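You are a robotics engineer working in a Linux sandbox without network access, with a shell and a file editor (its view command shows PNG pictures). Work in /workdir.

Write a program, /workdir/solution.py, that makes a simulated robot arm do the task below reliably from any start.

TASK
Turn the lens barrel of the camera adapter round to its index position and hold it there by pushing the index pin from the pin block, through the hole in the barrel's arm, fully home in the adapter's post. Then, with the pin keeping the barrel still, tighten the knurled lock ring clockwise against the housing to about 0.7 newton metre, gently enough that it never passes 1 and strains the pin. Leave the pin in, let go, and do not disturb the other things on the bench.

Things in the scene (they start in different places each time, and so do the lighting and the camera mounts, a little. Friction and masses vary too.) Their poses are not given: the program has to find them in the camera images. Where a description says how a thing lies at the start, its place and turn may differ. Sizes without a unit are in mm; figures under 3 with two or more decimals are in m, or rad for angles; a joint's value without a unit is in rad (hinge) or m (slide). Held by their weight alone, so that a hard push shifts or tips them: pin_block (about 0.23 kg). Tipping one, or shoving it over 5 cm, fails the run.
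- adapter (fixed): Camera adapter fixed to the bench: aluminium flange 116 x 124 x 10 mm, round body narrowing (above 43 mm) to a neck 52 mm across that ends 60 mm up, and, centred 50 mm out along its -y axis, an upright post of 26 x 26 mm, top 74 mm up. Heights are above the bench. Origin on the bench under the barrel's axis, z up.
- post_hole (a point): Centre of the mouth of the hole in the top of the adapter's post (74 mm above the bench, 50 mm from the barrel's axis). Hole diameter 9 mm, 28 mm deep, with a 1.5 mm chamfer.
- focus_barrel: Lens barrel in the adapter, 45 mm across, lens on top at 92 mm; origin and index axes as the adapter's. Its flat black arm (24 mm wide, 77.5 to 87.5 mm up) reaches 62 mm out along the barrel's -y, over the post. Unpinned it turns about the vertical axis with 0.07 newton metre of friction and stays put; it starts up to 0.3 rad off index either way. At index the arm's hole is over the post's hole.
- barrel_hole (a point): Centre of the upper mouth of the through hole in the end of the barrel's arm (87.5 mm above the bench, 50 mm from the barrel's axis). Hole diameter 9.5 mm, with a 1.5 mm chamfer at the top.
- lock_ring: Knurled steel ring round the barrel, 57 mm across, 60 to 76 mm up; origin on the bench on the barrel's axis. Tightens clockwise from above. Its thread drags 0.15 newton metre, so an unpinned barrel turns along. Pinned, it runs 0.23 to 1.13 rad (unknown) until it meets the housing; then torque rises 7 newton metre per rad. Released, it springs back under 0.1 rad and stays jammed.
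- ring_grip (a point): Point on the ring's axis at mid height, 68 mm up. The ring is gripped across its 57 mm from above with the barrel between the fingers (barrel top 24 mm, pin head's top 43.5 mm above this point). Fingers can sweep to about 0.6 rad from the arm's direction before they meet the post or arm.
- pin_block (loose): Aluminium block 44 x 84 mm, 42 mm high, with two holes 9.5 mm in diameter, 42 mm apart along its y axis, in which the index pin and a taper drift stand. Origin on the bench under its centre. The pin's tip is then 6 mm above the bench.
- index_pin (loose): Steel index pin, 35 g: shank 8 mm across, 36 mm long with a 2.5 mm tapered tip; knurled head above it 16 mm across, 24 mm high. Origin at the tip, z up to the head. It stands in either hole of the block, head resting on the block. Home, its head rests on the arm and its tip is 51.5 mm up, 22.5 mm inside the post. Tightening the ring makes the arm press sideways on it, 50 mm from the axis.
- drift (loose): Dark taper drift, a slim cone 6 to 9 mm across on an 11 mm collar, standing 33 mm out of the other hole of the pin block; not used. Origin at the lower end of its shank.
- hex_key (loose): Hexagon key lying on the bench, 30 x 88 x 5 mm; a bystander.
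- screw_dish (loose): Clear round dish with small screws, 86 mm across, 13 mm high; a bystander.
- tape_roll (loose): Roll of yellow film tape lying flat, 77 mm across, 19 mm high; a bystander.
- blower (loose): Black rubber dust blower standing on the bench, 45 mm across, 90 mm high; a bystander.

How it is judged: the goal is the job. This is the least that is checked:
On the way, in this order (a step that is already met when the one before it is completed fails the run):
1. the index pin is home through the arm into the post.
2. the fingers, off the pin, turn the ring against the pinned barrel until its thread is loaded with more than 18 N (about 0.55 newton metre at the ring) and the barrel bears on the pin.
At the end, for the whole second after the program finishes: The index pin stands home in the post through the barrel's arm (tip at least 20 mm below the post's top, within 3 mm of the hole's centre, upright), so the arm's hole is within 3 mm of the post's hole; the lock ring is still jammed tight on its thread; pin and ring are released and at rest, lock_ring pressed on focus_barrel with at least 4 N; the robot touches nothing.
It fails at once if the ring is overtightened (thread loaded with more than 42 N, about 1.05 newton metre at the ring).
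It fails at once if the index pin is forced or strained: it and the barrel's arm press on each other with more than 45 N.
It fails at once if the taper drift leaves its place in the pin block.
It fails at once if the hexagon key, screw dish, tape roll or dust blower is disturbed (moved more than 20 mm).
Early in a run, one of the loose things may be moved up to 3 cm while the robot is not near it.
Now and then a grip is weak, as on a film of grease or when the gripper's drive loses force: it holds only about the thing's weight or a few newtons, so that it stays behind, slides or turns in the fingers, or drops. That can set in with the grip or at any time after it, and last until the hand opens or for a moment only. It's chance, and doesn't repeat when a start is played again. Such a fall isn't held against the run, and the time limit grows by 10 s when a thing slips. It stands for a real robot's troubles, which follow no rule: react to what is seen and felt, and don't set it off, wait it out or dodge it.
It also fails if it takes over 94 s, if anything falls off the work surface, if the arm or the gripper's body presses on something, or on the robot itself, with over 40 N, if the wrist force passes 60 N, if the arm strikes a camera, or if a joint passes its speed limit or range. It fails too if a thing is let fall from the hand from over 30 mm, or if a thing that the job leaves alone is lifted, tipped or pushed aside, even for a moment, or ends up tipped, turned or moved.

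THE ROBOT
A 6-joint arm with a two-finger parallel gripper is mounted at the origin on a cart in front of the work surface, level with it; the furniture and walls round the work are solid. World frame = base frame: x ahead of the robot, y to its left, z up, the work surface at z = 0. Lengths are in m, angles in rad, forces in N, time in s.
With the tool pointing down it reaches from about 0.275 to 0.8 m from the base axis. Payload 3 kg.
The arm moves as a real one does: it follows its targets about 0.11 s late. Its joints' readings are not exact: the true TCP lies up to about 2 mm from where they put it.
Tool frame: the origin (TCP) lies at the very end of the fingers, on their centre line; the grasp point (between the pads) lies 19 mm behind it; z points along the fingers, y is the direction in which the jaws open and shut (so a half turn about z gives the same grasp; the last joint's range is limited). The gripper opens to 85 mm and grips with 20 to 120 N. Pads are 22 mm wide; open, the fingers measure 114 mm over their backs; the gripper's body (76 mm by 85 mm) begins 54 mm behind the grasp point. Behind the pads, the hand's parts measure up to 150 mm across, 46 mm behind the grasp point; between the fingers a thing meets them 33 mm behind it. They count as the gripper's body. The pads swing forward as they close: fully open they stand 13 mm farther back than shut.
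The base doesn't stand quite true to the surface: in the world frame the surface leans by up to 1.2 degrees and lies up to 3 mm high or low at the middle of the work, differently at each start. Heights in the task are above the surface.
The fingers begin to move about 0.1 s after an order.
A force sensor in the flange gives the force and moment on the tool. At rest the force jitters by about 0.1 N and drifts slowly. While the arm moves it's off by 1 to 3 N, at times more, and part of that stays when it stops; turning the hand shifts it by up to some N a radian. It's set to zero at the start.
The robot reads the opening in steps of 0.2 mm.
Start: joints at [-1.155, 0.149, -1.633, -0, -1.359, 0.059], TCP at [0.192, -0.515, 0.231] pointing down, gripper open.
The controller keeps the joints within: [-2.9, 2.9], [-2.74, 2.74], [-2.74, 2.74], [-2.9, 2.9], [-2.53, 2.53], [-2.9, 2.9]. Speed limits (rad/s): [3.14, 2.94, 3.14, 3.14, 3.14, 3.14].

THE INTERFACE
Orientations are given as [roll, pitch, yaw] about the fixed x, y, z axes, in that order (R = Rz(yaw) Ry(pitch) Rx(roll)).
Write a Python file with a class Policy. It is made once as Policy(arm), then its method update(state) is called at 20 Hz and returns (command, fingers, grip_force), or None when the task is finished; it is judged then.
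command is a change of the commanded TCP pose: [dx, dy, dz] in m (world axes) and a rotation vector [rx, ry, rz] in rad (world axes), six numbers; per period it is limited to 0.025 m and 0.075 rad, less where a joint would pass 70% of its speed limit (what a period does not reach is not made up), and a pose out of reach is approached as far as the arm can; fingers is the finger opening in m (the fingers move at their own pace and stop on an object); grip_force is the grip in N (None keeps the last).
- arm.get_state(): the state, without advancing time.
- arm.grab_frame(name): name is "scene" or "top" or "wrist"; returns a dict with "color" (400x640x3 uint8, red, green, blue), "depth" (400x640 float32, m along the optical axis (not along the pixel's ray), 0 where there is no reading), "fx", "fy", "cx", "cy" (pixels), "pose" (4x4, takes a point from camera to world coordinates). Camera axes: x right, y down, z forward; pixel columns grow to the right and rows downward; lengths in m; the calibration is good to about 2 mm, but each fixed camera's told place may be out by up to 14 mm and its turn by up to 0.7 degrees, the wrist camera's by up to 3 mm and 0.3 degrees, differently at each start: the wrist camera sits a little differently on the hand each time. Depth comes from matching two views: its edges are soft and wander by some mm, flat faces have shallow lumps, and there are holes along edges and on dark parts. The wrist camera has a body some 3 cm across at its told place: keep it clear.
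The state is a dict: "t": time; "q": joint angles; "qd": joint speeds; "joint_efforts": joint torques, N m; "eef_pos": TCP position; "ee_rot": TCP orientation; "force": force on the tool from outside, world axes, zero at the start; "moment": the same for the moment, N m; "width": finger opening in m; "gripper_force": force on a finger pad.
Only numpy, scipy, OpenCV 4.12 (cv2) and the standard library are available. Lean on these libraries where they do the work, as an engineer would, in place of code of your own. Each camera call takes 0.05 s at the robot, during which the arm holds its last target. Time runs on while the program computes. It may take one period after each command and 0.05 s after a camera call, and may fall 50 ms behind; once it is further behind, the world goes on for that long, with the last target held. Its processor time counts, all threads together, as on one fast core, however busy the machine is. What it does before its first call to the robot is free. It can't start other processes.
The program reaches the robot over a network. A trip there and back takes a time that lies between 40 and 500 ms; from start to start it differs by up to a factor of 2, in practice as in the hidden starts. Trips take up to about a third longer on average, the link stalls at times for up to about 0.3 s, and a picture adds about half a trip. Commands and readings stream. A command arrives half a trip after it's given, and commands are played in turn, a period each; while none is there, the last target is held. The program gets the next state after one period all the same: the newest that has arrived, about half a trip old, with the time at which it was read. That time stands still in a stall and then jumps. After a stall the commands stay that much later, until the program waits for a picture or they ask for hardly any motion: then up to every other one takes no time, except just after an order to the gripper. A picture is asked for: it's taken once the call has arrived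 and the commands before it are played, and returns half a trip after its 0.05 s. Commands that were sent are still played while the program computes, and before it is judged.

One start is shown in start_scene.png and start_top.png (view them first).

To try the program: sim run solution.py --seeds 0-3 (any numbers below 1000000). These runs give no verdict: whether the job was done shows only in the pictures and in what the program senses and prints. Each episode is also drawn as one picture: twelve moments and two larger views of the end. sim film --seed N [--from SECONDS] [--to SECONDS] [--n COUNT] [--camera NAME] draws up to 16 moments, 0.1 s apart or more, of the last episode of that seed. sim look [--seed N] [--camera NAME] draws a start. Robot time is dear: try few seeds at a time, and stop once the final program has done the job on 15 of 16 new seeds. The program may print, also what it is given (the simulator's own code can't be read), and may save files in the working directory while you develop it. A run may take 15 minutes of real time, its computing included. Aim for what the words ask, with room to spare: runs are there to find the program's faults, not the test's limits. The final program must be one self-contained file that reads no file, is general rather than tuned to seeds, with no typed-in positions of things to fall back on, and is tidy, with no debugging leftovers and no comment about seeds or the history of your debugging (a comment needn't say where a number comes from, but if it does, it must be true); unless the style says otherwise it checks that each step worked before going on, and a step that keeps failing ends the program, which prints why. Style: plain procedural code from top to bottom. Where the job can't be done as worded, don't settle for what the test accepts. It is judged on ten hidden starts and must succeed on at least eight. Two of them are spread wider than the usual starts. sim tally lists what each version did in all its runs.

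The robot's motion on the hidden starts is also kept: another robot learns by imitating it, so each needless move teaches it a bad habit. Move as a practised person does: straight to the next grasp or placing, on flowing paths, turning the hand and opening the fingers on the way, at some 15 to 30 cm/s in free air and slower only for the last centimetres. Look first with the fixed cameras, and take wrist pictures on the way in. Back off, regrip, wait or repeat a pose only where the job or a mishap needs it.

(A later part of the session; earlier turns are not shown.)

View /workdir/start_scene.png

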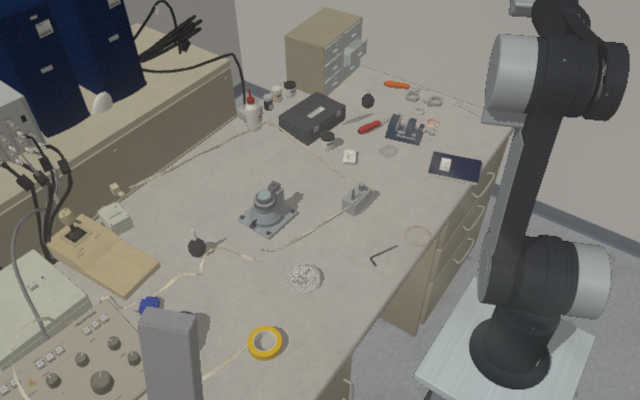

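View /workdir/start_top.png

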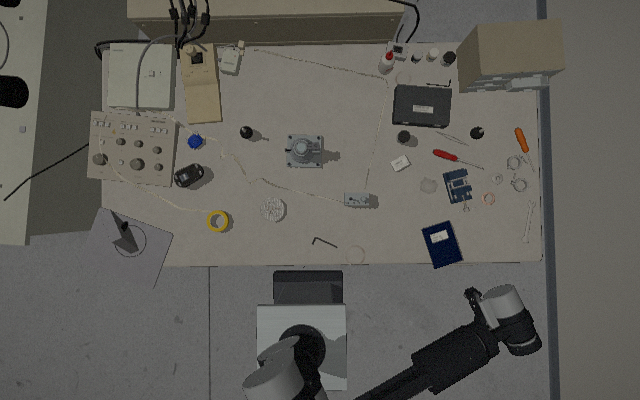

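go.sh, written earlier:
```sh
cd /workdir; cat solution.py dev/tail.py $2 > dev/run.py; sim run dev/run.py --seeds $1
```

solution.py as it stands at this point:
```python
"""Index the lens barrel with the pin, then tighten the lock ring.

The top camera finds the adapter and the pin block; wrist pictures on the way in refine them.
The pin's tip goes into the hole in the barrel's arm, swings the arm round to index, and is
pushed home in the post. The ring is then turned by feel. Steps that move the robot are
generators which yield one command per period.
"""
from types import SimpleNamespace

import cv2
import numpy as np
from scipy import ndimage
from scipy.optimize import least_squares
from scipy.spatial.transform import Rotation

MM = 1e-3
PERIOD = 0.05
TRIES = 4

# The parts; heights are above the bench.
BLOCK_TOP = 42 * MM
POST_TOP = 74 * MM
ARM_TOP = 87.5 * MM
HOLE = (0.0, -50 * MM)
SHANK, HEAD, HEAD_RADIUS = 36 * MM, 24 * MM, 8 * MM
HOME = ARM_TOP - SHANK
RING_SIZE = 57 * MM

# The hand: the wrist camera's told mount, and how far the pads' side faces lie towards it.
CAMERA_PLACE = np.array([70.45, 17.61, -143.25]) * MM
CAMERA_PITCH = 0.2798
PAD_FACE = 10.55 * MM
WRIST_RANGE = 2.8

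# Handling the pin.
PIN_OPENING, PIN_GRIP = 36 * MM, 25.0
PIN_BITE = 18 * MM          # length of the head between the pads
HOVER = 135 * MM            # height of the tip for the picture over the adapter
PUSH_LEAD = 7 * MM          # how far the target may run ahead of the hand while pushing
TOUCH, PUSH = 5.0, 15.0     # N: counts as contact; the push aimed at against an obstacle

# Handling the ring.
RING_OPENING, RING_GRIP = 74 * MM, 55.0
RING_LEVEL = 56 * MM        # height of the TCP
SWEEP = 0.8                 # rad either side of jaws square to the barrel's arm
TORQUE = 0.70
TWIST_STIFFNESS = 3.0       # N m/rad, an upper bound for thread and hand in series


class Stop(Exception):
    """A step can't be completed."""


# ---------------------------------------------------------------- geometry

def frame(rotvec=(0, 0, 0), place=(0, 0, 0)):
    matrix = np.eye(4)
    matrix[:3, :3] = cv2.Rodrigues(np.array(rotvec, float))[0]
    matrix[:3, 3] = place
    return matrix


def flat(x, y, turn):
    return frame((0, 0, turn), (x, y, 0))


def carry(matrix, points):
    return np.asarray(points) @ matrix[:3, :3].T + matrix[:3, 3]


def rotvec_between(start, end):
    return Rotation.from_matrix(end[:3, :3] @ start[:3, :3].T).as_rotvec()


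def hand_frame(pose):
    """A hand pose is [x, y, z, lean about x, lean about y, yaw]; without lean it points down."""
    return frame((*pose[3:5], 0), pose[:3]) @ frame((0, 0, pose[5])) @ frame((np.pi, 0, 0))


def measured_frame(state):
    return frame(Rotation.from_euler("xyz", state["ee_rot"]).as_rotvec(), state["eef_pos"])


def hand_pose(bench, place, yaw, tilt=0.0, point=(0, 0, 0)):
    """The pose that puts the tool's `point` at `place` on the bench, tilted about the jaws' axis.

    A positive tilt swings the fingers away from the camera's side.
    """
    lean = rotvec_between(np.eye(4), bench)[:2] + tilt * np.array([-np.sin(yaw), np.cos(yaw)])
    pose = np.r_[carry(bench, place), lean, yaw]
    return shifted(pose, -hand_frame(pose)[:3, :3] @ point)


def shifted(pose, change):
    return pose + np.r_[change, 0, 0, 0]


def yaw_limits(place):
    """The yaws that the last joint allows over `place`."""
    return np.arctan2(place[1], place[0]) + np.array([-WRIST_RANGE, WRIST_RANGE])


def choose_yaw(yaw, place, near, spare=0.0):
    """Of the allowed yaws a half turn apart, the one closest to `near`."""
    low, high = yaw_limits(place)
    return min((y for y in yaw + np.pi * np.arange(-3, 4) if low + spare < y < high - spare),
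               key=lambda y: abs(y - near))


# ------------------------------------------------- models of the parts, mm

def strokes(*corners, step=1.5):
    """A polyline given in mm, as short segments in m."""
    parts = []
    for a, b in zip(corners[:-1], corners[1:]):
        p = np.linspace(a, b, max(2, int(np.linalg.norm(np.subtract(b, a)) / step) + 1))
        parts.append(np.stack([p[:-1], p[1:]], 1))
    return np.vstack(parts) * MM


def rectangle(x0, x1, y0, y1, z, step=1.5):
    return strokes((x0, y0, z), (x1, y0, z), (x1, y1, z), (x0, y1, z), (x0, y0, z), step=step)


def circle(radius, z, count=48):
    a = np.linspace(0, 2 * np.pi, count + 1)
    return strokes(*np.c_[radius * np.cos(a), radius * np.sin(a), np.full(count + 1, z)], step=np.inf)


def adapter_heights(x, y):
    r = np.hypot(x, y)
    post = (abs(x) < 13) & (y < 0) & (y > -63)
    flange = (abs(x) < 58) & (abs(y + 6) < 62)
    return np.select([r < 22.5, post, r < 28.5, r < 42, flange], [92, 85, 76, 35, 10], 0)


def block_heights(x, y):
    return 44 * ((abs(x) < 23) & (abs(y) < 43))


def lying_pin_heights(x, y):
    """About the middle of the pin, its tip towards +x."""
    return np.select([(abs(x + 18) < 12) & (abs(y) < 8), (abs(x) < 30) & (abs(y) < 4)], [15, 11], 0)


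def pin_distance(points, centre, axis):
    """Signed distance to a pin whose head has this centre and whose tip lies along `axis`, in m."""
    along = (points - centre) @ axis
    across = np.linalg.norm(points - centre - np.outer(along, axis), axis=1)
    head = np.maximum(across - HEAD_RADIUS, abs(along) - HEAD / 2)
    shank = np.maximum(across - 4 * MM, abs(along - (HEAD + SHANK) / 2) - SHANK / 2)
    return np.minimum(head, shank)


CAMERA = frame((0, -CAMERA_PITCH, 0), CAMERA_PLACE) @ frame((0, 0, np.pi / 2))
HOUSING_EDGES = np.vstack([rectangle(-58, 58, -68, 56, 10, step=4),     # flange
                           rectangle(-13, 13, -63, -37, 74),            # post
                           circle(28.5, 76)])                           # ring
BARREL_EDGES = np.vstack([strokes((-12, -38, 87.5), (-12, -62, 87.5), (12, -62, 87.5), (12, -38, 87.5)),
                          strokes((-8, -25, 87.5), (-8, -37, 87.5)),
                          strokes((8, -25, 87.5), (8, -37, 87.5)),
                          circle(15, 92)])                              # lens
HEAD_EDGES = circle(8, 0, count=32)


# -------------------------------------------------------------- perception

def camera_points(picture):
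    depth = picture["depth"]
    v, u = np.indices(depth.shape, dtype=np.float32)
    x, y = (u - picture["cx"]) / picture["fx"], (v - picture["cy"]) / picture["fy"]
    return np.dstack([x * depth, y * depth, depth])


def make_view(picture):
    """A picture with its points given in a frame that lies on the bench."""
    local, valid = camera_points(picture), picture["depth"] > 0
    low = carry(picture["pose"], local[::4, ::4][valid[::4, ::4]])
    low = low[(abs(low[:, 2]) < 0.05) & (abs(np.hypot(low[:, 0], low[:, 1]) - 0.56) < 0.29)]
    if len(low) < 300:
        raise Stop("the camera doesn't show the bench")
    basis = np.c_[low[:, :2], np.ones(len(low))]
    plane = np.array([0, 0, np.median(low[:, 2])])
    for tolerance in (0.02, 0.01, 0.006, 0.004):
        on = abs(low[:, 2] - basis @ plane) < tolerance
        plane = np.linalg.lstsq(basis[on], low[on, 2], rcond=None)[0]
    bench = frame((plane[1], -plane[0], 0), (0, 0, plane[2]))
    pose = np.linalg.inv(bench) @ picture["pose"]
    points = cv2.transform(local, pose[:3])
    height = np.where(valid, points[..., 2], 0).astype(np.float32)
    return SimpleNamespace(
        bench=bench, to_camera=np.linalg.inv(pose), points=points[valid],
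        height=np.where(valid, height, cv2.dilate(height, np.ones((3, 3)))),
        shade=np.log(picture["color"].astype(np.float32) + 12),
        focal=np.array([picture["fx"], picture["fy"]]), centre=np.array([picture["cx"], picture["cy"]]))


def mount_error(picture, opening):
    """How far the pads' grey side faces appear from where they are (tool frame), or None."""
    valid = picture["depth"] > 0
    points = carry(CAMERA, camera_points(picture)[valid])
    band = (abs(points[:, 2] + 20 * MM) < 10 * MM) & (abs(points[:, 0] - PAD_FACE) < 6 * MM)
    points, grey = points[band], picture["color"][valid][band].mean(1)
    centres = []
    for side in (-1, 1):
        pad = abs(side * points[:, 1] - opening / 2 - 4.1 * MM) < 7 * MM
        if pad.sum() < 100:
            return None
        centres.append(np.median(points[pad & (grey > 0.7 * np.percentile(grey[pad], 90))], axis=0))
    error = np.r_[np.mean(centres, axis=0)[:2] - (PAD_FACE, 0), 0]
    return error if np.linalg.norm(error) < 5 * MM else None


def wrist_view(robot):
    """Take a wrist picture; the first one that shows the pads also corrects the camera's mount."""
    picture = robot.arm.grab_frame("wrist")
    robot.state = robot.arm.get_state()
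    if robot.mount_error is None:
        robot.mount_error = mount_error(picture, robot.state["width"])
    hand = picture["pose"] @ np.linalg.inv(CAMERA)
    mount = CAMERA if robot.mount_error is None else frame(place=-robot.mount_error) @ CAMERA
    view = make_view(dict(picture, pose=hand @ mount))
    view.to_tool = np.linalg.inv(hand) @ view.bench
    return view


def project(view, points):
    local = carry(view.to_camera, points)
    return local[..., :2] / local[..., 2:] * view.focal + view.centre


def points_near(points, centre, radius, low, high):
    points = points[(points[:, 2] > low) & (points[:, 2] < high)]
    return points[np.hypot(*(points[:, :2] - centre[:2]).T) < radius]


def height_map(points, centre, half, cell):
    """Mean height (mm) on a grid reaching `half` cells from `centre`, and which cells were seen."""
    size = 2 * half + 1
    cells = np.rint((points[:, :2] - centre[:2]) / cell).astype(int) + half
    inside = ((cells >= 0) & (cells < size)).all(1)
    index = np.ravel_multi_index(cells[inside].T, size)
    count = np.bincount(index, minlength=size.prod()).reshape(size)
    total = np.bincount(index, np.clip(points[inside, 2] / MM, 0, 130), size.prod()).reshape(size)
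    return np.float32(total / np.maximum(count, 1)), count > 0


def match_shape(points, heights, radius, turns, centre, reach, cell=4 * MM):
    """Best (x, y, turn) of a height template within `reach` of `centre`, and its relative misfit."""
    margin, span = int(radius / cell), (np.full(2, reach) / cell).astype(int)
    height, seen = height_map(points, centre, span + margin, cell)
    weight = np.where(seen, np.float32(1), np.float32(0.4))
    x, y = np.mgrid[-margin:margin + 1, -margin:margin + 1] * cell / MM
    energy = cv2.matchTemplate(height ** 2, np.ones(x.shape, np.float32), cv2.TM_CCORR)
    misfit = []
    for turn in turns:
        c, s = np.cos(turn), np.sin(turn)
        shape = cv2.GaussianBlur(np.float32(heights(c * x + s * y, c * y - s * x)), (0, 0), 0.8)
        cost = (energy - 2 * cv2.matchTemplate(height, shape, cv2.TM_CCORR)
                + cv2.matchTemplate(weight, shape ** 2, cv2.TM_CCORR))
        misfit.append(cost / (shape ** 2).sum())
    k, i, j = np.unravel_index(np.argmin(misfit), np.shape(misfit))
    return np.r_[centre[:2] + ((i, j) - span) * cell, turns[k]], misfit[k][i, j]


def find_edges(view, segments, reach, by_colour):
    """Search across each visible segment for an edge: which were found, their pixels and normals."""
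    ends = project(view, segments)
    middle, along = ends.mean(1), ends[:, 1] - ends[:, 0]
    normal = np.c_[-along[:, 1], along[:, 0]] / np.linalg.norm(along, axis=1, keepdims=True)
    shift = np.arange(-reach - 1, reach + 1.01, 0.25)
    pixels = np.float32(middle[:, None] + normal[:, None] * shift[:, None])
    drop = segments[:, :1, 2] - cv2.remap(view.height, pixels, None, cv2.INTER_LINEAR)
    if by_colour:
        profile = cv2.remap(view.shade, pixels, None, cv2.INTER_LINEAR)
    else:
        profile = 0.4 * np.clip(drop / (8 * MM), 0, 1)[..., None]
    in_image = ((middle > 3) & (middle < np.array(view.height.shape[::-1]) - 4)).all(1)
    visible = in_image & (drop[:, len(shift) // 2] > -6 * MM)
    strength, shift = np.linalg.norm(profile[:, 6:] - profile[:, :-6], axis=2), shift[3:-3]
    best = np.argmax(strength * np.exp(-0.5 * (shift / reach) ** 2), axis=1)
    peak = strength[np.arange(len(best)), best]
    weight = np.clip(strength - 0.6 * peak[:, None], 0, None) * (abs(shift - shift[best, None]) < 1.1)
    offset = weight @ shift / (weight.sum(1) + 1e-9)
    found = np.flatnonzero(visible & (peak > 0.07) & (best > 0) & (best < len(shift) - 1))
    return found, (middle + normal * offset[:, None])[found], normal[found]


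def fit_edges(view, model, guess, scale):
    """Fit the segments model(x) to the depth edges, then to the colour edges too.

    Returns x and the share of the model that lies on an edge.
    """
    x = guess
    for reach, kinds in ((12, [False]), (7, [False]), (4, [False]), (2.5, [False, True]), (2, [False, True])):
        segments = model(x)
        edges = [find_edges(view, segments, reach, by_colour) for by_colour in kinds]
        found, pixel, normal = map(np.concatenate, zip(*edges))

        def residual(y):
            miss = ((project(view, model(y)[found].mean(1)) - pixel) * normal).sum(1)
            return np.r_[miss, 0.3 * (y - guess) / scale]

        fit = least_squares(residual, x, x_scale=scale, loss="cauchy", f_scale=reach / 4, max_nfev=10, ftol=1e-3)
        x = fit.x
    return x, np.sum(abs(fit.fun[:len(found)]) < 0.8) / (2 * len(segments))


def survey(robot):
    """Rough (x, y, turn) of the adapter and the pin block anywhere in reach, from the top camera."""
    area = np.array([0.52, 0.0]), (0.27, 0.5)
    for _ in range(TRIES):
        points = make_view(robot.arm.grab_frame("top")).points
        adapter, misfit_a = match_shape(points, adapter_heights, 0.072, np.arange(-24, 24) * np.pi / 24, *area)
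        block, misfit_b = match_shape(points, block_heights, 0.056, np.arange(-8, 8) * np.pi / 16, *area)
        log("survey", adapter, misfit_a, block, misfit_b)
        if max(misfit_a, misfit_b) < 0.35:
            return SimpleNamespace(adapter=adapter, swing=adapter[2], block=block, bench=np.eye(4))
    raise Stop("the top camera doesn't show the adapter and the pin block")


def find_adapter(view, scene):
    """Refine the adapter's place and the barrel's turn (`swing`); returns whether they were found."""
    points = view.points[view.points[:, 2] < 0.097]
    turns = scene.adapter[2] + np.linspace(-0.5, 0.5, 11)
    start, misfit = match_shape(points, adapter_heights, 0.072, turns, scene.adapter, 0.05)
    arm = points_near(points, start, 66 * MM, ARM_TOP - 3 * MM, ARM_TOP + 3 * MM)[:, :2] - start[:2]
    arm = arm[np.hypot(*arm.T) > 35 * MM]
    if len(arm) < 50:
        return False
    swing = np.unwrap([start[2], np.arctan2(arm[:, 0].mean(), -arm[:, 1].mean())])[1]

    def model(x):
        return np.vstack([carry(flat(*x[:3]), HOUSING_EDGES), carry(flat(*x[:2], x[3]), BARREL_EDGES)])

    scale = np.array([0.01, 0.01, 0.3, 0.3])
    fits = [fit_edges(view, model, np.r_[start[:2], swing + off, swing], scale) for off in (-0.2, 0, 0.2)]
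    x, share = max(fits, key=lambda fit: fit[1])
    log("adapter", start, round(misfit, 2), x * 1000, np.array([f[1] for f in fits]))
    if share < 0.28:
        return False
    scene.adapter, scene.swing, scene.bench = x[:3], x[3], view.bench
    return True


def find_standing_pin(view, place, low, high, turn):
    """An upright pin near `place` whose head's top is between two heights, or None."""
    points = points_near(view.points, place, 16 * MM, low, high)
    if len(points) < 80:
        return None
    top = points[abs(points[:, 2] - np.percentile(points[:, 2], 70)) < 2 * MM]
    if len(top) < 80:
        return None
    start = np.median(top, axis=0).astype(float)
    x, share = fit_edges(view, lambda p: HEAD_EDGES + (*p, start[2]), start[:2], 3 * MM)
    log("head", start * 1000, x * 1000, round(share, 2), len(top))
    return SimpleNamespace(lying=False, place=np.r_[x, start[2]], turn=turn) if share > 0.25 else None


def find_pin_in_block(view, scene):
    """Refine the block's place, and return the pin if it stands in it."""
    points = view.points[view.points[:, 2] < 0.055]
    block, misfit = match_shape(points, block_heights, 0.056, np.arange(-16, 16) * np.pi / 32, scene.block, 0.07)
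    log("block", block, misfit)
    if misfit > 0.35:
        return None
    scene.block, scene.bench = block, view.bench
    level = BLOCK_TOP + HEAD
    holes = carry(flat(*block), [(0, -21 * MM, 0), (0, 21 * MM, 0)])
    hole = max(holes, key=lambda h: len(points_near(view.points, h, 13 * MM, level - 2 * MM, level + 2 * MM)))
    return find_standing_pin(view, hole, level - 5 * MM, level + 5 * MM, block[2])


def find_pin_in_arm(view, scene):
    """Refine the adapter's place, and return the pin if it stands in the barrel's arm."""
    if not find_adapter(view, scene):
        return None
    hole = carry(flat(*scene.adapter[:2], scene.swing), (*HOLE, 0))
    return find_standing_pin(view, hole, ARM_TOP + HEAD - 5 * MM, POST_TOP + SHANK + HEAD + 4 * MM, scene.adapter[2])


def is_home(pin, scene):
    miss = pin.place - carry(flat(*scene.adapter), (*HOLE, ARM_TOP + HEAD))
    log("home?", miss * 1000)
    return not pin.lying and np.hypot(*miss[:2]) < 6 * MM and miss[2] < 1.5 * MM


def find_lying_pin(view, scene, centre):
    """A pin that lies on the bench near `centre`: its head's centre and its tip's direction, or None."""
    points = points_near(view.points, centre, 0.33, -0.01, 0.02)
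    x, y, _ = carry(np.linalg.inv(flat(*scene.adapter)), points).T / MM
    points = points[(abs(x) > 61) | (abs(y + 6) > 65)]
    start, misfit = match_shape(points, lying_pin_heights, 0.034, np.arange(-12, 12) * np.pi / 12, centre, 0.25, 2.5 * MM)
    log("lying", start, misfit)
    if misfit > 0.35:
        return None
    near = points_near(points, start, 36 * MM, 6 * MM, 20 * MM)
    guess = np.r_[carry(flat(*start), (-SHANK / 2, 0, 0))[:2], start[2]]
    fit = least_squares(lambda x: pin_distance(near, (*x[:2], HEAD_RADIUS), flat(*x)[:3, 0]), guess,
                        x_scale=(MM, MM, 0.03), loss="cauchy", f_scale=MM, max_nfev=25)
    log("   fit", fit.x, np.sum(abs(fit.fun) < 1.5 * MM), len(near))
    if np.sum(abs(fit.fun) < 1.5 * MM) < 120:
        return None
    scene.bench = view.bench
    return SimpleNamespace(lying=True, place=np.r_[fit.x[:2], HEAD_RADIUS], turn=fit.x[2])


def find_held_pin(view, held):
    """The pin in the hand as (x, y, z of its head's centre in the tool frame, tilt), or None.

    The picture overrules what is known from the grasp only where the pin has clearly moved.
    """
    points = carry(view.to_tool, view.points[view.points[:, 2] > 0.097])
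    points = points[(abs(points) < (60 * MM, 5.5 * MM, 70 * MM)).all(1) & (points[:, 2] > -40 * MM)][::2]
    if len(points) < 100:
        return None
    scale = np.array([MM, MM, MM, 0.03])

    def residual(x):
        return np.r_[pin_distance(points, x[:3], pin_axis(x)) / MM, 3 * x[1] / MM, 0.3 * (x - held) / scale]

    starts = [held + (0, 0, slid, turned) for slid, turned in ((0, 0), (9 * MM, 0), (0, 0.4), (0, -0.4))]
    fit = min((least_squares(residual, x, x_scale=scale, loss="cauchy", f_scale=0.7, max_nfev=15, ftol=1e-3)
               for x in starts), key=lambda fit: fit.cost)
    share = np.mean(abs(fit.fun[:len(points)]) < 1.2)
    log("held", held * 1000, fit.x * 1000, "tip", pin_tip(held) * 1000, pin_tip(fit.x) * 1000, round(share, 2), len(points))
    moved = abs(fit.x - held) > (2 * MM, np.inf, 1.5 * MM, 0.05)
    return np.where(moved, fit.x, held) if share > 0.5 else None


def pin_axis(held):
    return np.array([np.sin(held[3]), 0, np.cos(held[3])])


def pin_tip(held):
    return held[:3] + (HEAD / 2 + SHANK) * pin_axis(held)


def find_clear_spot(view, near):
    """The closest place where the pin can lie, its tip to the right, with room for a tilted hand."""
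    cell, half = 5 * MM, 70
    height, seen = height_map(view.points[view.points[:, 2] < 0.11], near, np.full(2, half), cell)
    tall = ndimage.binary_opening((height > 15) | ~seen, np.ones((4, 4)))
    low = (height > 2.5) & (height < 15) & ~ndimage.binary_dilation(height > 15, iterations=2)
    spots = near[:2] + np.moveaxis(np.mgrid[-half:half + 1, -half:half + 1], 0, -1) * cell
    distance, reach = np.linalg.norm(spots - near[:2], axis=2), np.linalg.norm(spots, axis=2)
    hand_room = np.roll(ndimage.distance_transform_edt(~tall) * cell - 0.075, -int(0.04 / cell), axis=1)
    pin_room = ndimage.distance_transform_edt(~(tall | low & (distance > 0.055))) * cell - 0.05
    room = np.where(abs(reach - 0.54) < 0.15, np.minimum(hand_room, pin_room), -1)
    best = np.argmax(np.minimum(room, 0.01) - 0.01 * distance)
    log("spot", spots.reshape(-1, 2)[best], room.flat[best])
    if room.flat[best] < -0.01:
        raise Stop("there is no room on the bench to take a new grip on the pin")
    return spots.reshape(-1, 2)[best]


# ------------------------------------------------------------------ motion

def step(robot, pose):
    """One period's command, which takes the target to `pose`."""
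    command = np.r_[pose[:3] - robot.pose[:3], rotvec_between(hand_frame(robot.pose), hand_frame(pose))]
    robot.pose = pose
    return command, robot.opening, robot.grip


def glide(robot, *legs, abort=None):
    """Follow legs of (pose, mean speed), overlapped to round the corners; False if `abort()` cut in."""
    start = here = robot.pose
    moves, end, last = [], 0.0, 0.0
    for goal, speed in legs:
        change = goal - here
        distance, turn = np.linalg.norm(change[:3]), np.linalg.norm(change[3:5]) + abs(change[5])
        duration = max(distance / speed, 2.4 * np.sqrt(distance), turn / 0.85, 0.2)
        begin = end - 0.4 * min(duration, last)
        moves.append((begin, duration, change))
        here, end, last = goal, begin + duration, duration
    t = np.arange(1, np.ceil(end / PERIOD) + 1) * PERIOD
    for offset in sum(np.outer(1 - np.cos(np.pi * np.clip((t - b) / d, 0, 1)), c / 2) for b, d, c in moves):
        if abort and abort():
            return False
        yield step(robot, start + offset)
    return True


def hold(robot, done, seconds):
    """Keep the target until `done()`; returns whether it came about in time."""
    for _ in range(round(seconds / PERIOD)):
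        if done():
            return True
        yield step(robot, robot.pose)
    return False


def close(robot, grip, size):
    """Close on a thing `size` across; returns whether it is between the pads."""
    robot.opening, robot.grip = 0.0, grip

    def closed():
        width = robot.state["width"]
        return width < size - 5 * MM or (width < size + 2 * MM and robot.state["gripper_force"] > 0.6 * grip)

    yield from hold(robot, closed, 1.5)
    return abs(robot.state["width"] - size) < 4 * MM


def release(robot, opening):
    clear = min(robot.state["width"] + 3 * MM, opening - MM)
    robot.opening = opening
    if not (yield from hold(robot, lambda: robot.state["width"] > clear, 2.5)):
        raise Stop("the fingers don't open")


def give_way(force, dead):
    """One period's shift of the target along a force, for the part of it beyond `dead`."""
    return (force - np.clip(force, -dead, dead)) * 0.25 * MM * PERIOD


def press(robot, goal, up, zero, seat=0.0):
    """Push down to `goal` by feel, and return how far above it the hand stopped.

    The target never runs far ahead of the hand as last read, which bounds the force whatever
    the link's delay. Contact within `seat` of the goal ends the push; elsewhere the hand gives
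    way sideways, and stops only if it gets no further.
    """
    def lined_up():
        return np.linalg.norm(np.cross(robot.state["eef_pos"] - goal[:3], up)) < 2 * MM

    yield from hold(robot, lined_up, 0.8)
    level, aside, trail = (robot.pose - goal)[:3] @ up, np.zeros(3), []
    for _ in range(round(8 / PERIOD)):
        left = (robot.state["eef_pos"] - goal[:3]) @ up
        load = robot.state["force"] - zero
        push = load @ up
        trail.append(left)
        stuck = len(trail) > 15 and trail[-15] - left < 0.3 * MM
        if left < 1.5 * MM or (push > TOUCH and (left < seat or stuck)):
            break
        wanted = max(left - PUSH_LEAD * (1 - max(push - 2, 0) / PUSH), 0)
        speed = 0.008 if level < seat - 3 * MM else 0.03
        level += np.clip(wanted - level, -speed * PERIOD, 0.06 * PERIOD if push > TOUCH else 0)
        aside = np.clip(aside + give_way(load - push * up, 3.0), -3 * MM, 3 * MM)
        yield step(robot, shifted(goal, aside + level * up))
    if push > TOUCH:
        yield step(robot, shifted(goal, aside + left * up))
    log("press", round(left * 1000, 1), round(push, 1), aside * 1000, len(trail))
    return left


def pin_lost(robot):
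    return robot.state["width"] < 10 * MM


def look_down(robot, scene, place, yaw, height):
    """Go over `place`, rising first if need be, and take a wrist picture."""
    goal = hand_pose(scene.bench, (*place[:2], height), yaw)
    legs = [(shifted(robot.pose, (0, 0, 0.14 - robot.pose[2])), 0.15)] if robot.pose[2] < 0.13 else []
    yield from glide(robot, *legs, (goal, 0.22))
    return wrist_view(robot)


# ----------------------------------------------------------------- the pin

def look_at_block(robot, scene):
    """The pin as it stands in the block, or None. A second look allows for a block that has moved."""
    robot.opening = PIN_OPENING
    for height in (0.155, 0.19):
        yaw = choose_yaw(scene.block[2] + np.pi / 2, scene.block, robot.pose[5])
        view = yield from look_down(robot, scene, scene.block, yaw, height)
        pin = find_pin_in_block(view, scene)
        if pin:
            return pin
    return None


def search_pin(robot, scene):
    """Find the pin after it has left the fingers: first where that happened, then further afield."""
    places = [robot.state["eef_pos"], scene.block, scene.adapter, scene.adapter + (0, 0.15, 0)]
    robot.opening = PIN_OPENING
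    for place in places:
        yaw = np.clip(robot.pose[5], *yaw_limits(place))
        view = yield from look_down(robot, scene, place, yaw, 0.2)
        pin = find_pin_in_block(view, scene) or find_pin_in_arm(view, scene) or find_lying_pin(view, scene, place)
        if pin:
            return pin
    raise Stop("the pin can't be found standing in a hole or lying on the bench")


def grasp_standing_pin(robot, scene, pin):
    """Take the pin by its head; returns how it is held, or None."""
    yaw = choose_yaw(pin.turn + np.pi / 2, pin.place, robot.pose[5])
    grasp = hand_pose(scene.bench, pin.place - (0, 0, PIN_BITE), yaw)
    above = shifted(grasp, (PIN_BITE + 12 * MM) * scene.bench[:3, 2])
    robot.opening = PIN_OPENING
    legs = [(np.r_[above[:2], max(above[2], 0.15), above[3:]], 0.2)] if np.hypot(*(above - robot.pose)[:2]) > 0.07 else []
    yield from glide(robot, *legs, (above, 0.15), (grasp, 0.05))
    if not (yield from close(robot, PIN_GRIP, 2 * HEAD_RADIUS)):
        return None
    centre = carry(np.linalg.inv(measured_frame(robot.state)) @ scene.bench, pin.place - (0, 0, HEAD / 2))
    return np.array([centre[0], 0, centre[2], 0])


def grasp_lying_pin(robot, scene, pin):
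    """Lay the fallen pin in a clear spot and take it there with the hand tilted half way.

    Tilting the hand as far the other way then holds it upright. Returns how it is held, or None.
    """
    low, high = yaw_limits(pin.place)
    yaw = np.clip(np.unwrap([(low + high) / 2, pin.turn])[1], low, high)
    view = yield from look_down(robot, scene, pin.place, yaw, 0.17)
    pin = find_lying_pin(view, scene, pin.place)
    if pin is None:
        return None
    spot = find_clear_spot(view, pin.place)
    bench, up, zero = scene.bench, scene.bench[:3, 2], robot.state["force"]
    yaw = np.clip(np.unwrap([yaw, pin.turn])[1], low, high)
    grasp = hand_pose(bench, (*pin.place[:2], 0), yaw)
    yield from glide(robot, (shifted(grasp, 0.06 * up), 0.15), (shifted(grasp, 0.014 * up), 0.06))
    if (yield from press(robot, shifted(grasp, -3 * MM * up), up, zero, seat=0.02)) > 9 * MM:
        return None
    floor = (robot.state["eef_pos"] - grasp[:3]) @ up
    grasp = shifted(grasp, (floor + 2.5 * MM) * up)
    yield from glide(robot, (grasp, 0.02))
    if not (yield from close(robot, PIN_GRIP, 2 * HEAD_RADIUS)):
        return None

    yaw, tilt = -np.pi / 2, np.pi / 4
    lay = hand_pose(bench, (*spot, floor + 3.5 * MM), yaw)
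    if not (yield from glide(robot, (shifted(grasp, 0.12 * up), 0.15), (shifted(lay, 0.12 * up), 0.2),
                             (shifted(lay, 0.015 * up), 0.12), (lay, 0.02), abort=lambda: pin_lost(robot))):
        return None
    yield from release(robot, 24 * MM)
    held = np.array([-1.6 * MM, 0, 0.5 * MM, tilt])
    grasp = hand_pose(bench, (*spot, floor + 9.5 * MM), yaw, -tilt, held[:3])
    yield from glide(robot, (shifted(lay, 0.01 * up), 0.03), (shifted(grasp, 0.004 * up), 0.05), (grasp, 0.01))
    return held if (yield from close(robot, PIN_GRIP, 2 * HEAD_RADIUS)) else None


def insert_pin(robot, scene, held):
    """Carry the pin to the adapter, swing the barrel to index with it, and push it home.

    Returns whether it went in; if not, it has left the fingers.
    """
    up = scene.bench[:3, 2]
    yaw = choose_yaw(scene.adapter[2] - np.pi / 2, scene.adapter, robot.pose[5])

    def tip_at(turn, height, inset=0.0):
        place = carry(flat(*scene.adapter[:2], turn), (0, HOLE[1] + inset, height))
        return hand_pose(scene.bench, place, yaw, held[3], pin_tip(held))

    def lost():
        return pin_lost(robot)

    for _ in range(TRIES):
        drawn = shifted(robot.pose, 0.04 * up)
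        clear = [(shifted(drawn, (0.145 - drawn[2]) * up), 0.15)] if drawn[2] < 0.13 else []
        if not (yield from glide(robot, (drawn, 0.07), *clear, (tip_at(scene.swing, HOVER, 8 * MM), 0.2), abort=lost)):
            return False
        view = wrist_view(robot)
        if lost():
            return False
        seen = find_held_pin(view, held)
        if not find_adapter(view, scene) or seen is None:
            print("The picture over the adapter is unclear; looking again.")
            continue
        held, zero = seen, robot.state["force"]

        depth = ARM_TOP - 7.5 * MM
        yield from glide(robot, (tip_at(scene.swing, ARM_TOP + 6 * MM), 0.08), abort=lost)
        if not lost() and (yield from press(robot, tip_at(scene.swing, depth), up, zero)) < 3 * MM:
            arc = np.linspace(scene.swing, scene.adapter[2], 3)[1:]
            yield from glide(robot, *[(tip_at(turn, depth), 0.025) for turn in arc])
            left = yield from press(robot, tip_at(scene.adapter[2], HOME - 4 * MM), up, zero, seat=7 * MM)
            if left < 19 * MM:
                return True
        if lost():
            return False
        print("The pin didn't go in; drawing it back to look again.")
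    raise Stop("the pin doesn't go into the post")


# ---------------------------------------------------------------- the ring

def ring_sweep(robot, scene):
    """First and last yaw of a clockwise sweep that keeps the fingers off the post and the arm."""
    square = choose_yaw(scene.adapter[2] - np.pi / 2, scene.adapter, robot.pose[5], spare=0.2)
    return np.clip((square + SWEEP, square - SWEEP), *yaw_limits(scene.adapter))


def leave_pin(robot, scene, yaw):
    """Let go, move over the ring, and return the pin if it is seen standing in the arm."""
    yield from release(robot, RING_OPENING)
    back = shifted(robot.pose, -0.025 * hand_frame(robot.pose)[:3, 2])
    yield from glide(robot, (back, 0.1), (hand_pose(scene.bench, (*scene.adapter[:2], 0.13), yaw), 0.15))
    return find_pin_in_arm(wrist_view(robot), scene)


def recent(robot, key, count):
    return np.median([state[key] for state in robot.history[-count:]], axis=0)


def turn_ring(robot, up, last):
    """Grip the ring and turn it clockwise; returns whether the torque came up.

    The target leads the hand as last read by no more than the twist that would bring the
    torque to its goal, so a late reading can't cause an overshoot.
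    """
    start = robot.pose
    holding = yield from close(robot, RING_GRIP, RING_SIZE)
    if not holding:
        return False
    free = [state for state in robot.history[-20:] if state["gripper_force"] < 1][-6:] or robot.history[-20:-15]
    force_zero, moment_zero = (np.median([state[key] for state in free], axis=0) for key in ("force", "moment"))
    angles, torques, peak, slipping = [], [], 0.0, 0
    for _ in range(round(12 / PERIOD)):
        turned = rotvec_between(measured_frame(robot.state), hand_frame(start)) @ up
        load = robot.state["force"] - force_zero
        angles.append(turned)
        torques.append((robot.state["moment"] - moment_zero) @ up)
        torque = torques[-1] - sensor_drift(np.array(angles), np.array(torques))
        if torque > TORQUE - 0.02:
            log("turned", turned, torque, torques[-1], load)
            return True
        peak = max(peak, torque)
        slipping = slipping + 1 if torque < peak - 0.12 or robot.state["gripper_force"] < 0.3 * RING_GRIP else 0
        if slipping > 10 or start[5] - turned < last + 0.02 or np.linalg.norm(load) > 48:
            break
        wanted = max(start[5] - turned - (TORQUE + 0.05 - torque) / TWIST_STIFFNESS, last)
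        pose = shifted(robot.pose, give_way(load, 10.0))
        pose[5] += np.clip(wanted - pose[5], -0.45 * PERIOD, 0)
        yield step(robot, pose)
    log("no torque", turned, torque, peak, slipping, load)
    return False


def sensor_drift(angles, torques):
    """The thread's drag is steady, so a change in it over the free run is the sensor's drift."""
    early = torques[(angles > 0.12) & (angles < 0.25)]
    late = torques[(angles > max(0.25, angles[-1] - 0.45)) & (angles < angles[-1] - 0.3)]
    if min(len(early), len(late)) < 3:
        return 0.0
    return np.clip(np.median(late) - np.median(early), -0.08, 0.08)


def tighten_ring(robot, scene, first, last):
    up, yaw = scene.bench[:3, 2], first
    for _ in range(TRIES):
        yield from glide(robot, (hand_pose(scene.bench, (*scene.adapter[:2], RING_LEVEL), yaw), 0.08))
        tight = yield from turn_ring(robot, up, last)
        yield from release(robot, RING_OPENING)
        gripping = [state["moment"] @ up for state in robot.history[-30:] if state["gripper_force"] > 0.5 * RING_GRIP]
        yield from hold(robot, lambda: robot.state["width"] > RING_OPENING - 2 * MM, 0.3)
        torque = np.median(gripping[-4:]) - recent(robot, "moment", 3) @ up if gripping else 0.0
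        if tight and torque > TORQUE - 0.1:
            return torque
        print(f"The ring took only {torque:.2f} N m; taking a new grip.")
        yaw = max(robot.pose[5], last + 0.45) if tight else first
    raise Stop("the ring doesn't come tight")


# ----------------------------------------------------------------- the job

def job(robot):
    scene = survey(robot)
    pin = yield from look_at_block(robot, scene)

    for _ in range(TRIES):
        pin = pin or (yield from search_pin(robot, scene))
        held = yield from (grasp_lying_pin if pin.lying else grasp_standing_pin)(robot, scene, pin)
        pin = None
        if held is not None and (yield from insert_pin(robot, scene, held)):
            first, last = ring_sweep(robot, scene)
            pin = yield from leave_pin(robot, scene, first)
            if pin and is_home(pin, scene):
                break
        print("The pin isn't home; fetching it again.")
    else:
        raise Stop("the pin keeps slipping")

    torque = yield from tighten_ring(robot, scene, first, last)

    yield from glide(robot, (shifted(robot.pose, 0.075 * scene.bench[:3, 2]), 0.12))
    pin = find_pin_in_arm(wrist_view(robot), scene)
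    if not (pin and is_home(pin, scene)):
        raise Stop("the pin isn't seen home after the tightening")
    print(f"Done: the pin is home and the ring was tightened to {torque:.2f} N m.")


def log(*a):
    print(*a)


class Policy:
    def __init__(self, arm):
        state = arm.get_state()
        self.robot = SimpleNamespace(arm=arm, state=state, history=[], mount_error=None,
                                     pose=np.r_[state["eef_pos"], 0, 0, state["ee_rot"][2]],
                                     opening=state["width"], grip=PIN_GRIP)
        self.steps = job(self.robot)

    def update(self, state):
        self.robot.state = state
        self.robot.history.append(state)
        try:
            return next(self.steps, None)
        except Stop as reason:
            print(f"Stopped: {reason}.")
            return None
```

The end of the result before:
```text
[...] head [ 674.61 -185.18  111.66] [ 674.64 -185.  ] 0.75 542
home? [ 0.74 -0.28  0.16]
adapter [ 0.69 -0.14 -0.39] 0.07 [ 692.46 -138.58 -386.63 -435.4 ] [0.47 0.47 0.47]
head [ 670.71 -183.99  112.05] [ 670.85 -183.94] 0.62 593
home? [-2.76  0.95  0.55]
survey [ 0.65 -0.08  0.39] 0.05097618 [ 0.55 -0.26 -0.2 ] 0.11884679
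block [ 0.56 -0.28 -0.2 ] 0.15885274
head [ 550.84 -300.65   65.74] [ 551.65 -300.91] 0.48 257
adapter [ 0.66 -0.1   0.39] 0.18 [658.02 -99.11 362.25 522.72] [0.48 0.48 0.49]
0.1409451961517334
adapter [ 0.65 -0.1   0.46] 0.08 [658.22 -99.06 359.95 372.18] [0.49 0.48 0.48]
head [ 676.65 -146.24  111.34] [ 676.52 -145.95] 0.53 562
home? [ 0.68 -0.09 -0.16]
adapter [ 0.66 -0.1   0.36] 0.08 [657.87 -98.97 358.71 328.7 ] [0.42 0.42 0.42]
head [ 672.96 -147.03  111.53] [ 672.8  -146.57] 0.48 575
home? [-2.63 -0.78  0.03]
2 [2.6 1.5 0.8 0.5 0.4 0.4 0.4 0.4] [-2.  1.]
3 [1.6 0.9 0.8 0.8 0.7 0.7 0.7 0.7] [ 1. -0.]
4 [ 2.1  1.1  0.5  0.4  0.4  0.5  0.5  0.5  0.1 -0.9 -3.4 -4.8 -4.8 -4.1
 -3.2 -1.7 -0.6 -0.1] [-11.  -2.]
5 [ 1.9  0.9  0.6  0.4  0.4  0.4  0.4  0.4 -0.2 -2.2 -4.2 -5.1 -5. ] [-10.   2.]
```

```bash
cd /workdir; python3 - <<'E'
s=open('solution.py').read()
s=s.replace("def fit_edges(view, model, guess, scale):","def fit_edges(view, model, guess, scale, reaches):")
s=s.replace("Fit the segments model(x) to the depth edges, then to the colour edges too.","Fit the segments model(x) to the depth edges within `reaches` pixels, then to the colour edges too.")
s=s.replace("((12, [False]), (7, [False]), (4, [False]), (2.5, [False, True]), (2, [False, True])):","[(r, [False]) for r in reaches] + [(2.5, [False, True]), (2, [False, True])]:")
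s=s.replace("swing], scale) for off in (-0.2, 0, 0.2)]","swing], scale, (12, 7, 4))\n            for off in (-0.2, 0, 0.2)]")
s=s.replace("start[:2], 3 * MM)","start[:2], 3 * MM, (5, 3))")
open('solution.py','w').write(s)
E
cat > dev/inj_drop.py <<'E'
def inject(s,st,r,names):
    if 'insert_pin' in names and not hasattr(s,'n'): s.n=0
    if hasattr(s,'n'):
        s.n+=1
        if 22<=s.n<27: return r[0],0.021,r[2]
    return r
E
cat > dev/inj_multi.py <<'E'
def inject(s,st,r,names):
    c=s.__dict__.setdefault('c',dict(ins=0,was=False,n=0,ring=0,wr=False,pr=0))
    now='insert_pin' in names
    if now and not c['was']: c['ins']+=1; c['n']=0; c['pr']=0
    c['was']=now; c['n']+=1
    if now and c['ins']==1 and c['n']<12: return r[0],0.019,r[2]
    if now and c['ins']==2:
        if names[-1]=='press': c['pr']+=1
        if c['pr']>14: return r[0],0.019 ,r[2]
    now='turn_ring' in names
    if now and not c['wr']: c['ring']+=1; c['m']=0
    c['wr']=now
    if now and c['ring']==1:
        c['m']+=1
        if c['m']>25: return r[0],0.059,r[2]
    return r
E
bash dev/go.sh 6-7 dev/inj_drop.py;  bash dev/go.sh 8 dev/inj_multi.py
```

```text
seed 6: ran (40.18 s, 0.99 s of it while the program computed)
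  peaks (forces smoothed over 0.04 s; joint_speed as a share of its limit): {'wrist_N': 21.29, 'joint_speed': 0.64}
  printed:
    survey [ 0.652 -0.22   0.   ] 0.08036041 [ 0.496 -0.196 -0.393] 0.09946158
    block [ 0.496 -0.188 -0.393] 0.09130304
    head [ 500.46  -173.178   65.742] [ 499.955 -172.259] 0.53 216
    The pin isn't home; fetching it again.
    block [ 0.488 -0.188 -0.295] 0.13336174
    adapter [ 0.652 -0.212  0.   ] 0.09 [ 650.219 -211.934  -94.44   140.025] [0.46  0.464 0.31 ]
    lying [ 0.678 -0.153 -0.262] 0.30762196
       fit [ 0.663 -0.151 -0.388] 26 50
    block [ 0.492 -0.188 -0.295] 0.06989558
    adapter [ 0.654 -0.212  0.006] 0.18 [ 648.867 -211.175 -104.323  165.907] [0.356 0.384 0.211]
    lying [ 0.584 -0.235  0.262] 0.31512532
       fit [ 0.565 -0.241  0.148] 395 500
    lying [ 0.582 -0.241  0.   ] 0.25924313
       fit [ 0.564 -0.242  0.122] 274 383
    spot [ 0.564 -0.377] 0.010000000000000009
    press 1.2 0.0 [0. 0. 0.] 51
    held [ -1.6     0.      0.5   785.398] [-13.253   0.002 -24.681 752.465] tip [32.341  0.    34.441] [19.552  0.002 10.359] 0.6 960
    adapter [ 0.653 -0.215 -0.104] 0.1 [ 651.355 -216.133 -102.126  118.29 ] [0.305 0.29  0.155]
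    press 1.0 -0.5 [0. 0. 0.] 20
    press 30.3 18.8 [0.001 0.    0.   ] 16
    The pin didn't go in; drawing it back to look again.
    held [-13.253   0.    -24.681 785.398] [-16.554   0.081 -27.348 579.458] tip [20.688  0.     9.26 ] [ 9.729  0.081 12.816] 0.61 943
    adapter [ 0.651 -0.212 -0.102] 0.14 [ 651.188 -217.984 -100.334  -73.582] [0.336 0.333 0.339]
    press 4.0 20.7 [0. 0. 0.] 37
    The pin didn't go in; drawing it back to look again.
    held [-16.554   0.    -27.348 579.458] [-16.735   0.051 -27.475 573.337] tip [ 9.729  0.    12.816] [ 9.302  0.051 12.85 ] 0.58 965
    adapter [ 0.651 -0.214 -0.1  ] 0.13 [ 651.006 -216.279  -98.412  -71.408] [0.325 0.332 0.332]
    press 4.0 21.1 [ 0.    -0.045  0.   ] 31
    The pin didn't go in; drawing it back to look again.
    held [-16.554   0.    -27.348 579.458] [-16.697   0.062 -27.626 575.116] tip [ 9.729  0.    12.816] [ 9.412  0.062 12.652] 0.57 982
    adapter [ 0.651 -0.216 -0.098] 0.14 [ 650.915 -216.296  -97.472  -74.232] [0.325 0.33  0.328]
    press 3.9 20.6 [ 0.    -0.121  0.   ] 31
    The pin didn't go in; drawing it back to look again.
    Stopped: the pin doesn't go into the post.
    saved r7
seed 7: ran (23.37 s, 0.47 s of it while the program computed)
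  peaks (forces smoothed over 0.04 s; joint_speed as a share of its limit): {'wrist_N': 25.71, 'joint_speed': 0.38}
  printed:
    survey [ 0.576 -0.04  -0.262] 0.05052406 [ 0.42  -0.172  0.393] 0.076188646
    block [ 0.412 -0.168  0.393] 0.053863678
    head [ 421.01  -189.253   65.932] [ 420.176 -190.042] 0.5 222
    The pin isn't home; fetching it again.
    block [ 0.412 -0.168  0.295] 0.0708786
    head [ 417.884 -191.082   65.702] [ 417.791 -191.082] 0.72 175
    held [-0.722  0.    -5.093  0.   ] [-0.771 -0.02  -5.286 -9.968] tip [-0.722  0.    42.907] [-1.25  -0.02  42.711] 0.91 606
    adapter [ 0.564 -0.04  -0.162] 0.26 [ 570.835  -38.542 -216.875 -401.755] [0.392 0.395 0.392]
    press 1.1 -0.3 [0. 0. 0.] 18
    press 3.7 9.2 [0. 0. 0.] 40
    adapter [ 0.571 -0.039 -0.217] 0.11 [ 570.973  -38.898 -220.991 -206.678] [0.432 0.437 0.435]
    head [560.533 -88.438 111.281] [560.287 -88.371] 0.55 541
    home? [ 0.274 -0.689 -0.219]
    turned 1.1402945750910325 0.6873411251643987 0.6980300616363894 [11.654  0.492  9.098]
    adapter [ 0.575 -0.039 -0.221] 0.1 [ 571.227  -38.407 -219.889 -252.744] [0.441 0.441 0.443]
    head [557.271 -86.347 111.625] [557.631 -86.731] 0.53 532
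    home? [-2.69   0.471  0.125]
    Done: the pin is home and the ring was tightened to 0.72 N m.
    saved r6
seed 6 drawn, picture: /workdir/pics/film_17_6.png
seed 7 drawn, picture: /workdir/pics/film_17_7.png
2 run
seed 8: ran (36.58 s, 0.81 s of it while the program computed)
  peaks (forces smoothed over 0.04 s; joint_speed as a share of its limit): {'wrist_N': 26.89, 'joint_speed': 0.37}
  printed:
    survey [ 0.648 -0.048  0.262] 0.051052738 [ 0.58  -0.2   -0.196] 0.11731387
    block [ 0.58  -0.188 -0.196] 0.13656387
    head [ 581.912 -168.216   65.466] [ 581.52  -168.603] 0.67 211
    The pin isn't home; fetching it again.
    block [ 0.576 -0.184 -0.196] 0.14645162
    head [ 578.938 -167.004   65.316] [ 578.838 -166.746] 0.62 168
    held [-1.71   0.    -5.143  0.   ] [ -2.214  -0.027  -4.765 -11.822] tip [-1.71   0.    42.857] [-2.782 -0.027 43.232] 0.88 629
    adapter [ 0.64  -0.044  0.362] 0.26 [644.913 -39.857 227.292 127.066] [0.307 0.31  0.315]
    press 0.4 -0.4 [0. 0. 0.] 21
    press 1.3 -0.3 [0. 0. 0.] 51
    adapter [ 0.641 -0.04   0.227] 0.1 [645.049 -39.434 226.154 147.141] [0.448 0.45  0.448]
    head [659.393 -89.747 132.585] [659.426 -89.105] 0.48 644
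    home? [ 3.166 -0.945 21.085]
    The pin isn't home; fetching it again.
    held [ 0.244  0.    -5.035  0.   ] [ 0.296  0.33  -4.439 -1.321] tip [ 0.244  0.    42.965] [ 0.233  0.33  43.561] 0.88 544
    adapter [ 0.645 -0.043  0.226] 0.25 [644.932 -39.667 224.701 128.228] [0.345 0.343 0.343]
    press 5.4 24.0 [0. 0. 0.] 34
    The pin didn't go in; drawing it back to look again.
    held [ 0.244  0.    -5.035  0.   ] [ 0.309  0.44  -4.429  2.907] tip [ 0.244  0.    42.965] [ 0.449  0.44  43.571] 0.87 550
    adapter [ 0.645 -0.044  0.225] 0.25 [644.912 -40.154 226.918 119.201] [0.3   0.305 0.315]
    press 5.2 24.6 [0. 0. 0.] 37
    The pin didn't go in; drawing it back to look again.
    held [ 0.244  0.    -5.035  0.   ] [ 0.406  0.25  -4.448 -3.037] tip [ 0.244  0.    42.965] [ 0.26   0.25  43.552] 0.86 562
    adapter [ 0.645 -0.044  0.227] 0.27 [644.951 -40.115 228.053  93.911] [0.325 0.332 0.328]
    press 5.2 22.3 [0. 0. 0.] 34
    The pin didn't go in; drawing it back to look again.
    held [ 0.244  0.    -5.035  0.   ] [ 0.321  0.291 -4.369  5.204] tip [ 0.244  0.    42.965] [ 0.571  0.291 43.631] 0.87 542
    adapter [ 0.645 -0.044  0.228] 0.26 [644.841 -39.833 230.379  61.719] [0.322 0.32  0.326]
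    press 5.3 26.1 [0. 0. 0.] 34
    The pin didn't go in; drawing it back to look again.
    Stopped: the pin doesn't go into the post.
    saved r8
seed 8 drawn, picture: /workdir/pics/film_18_8.png
1 run
```

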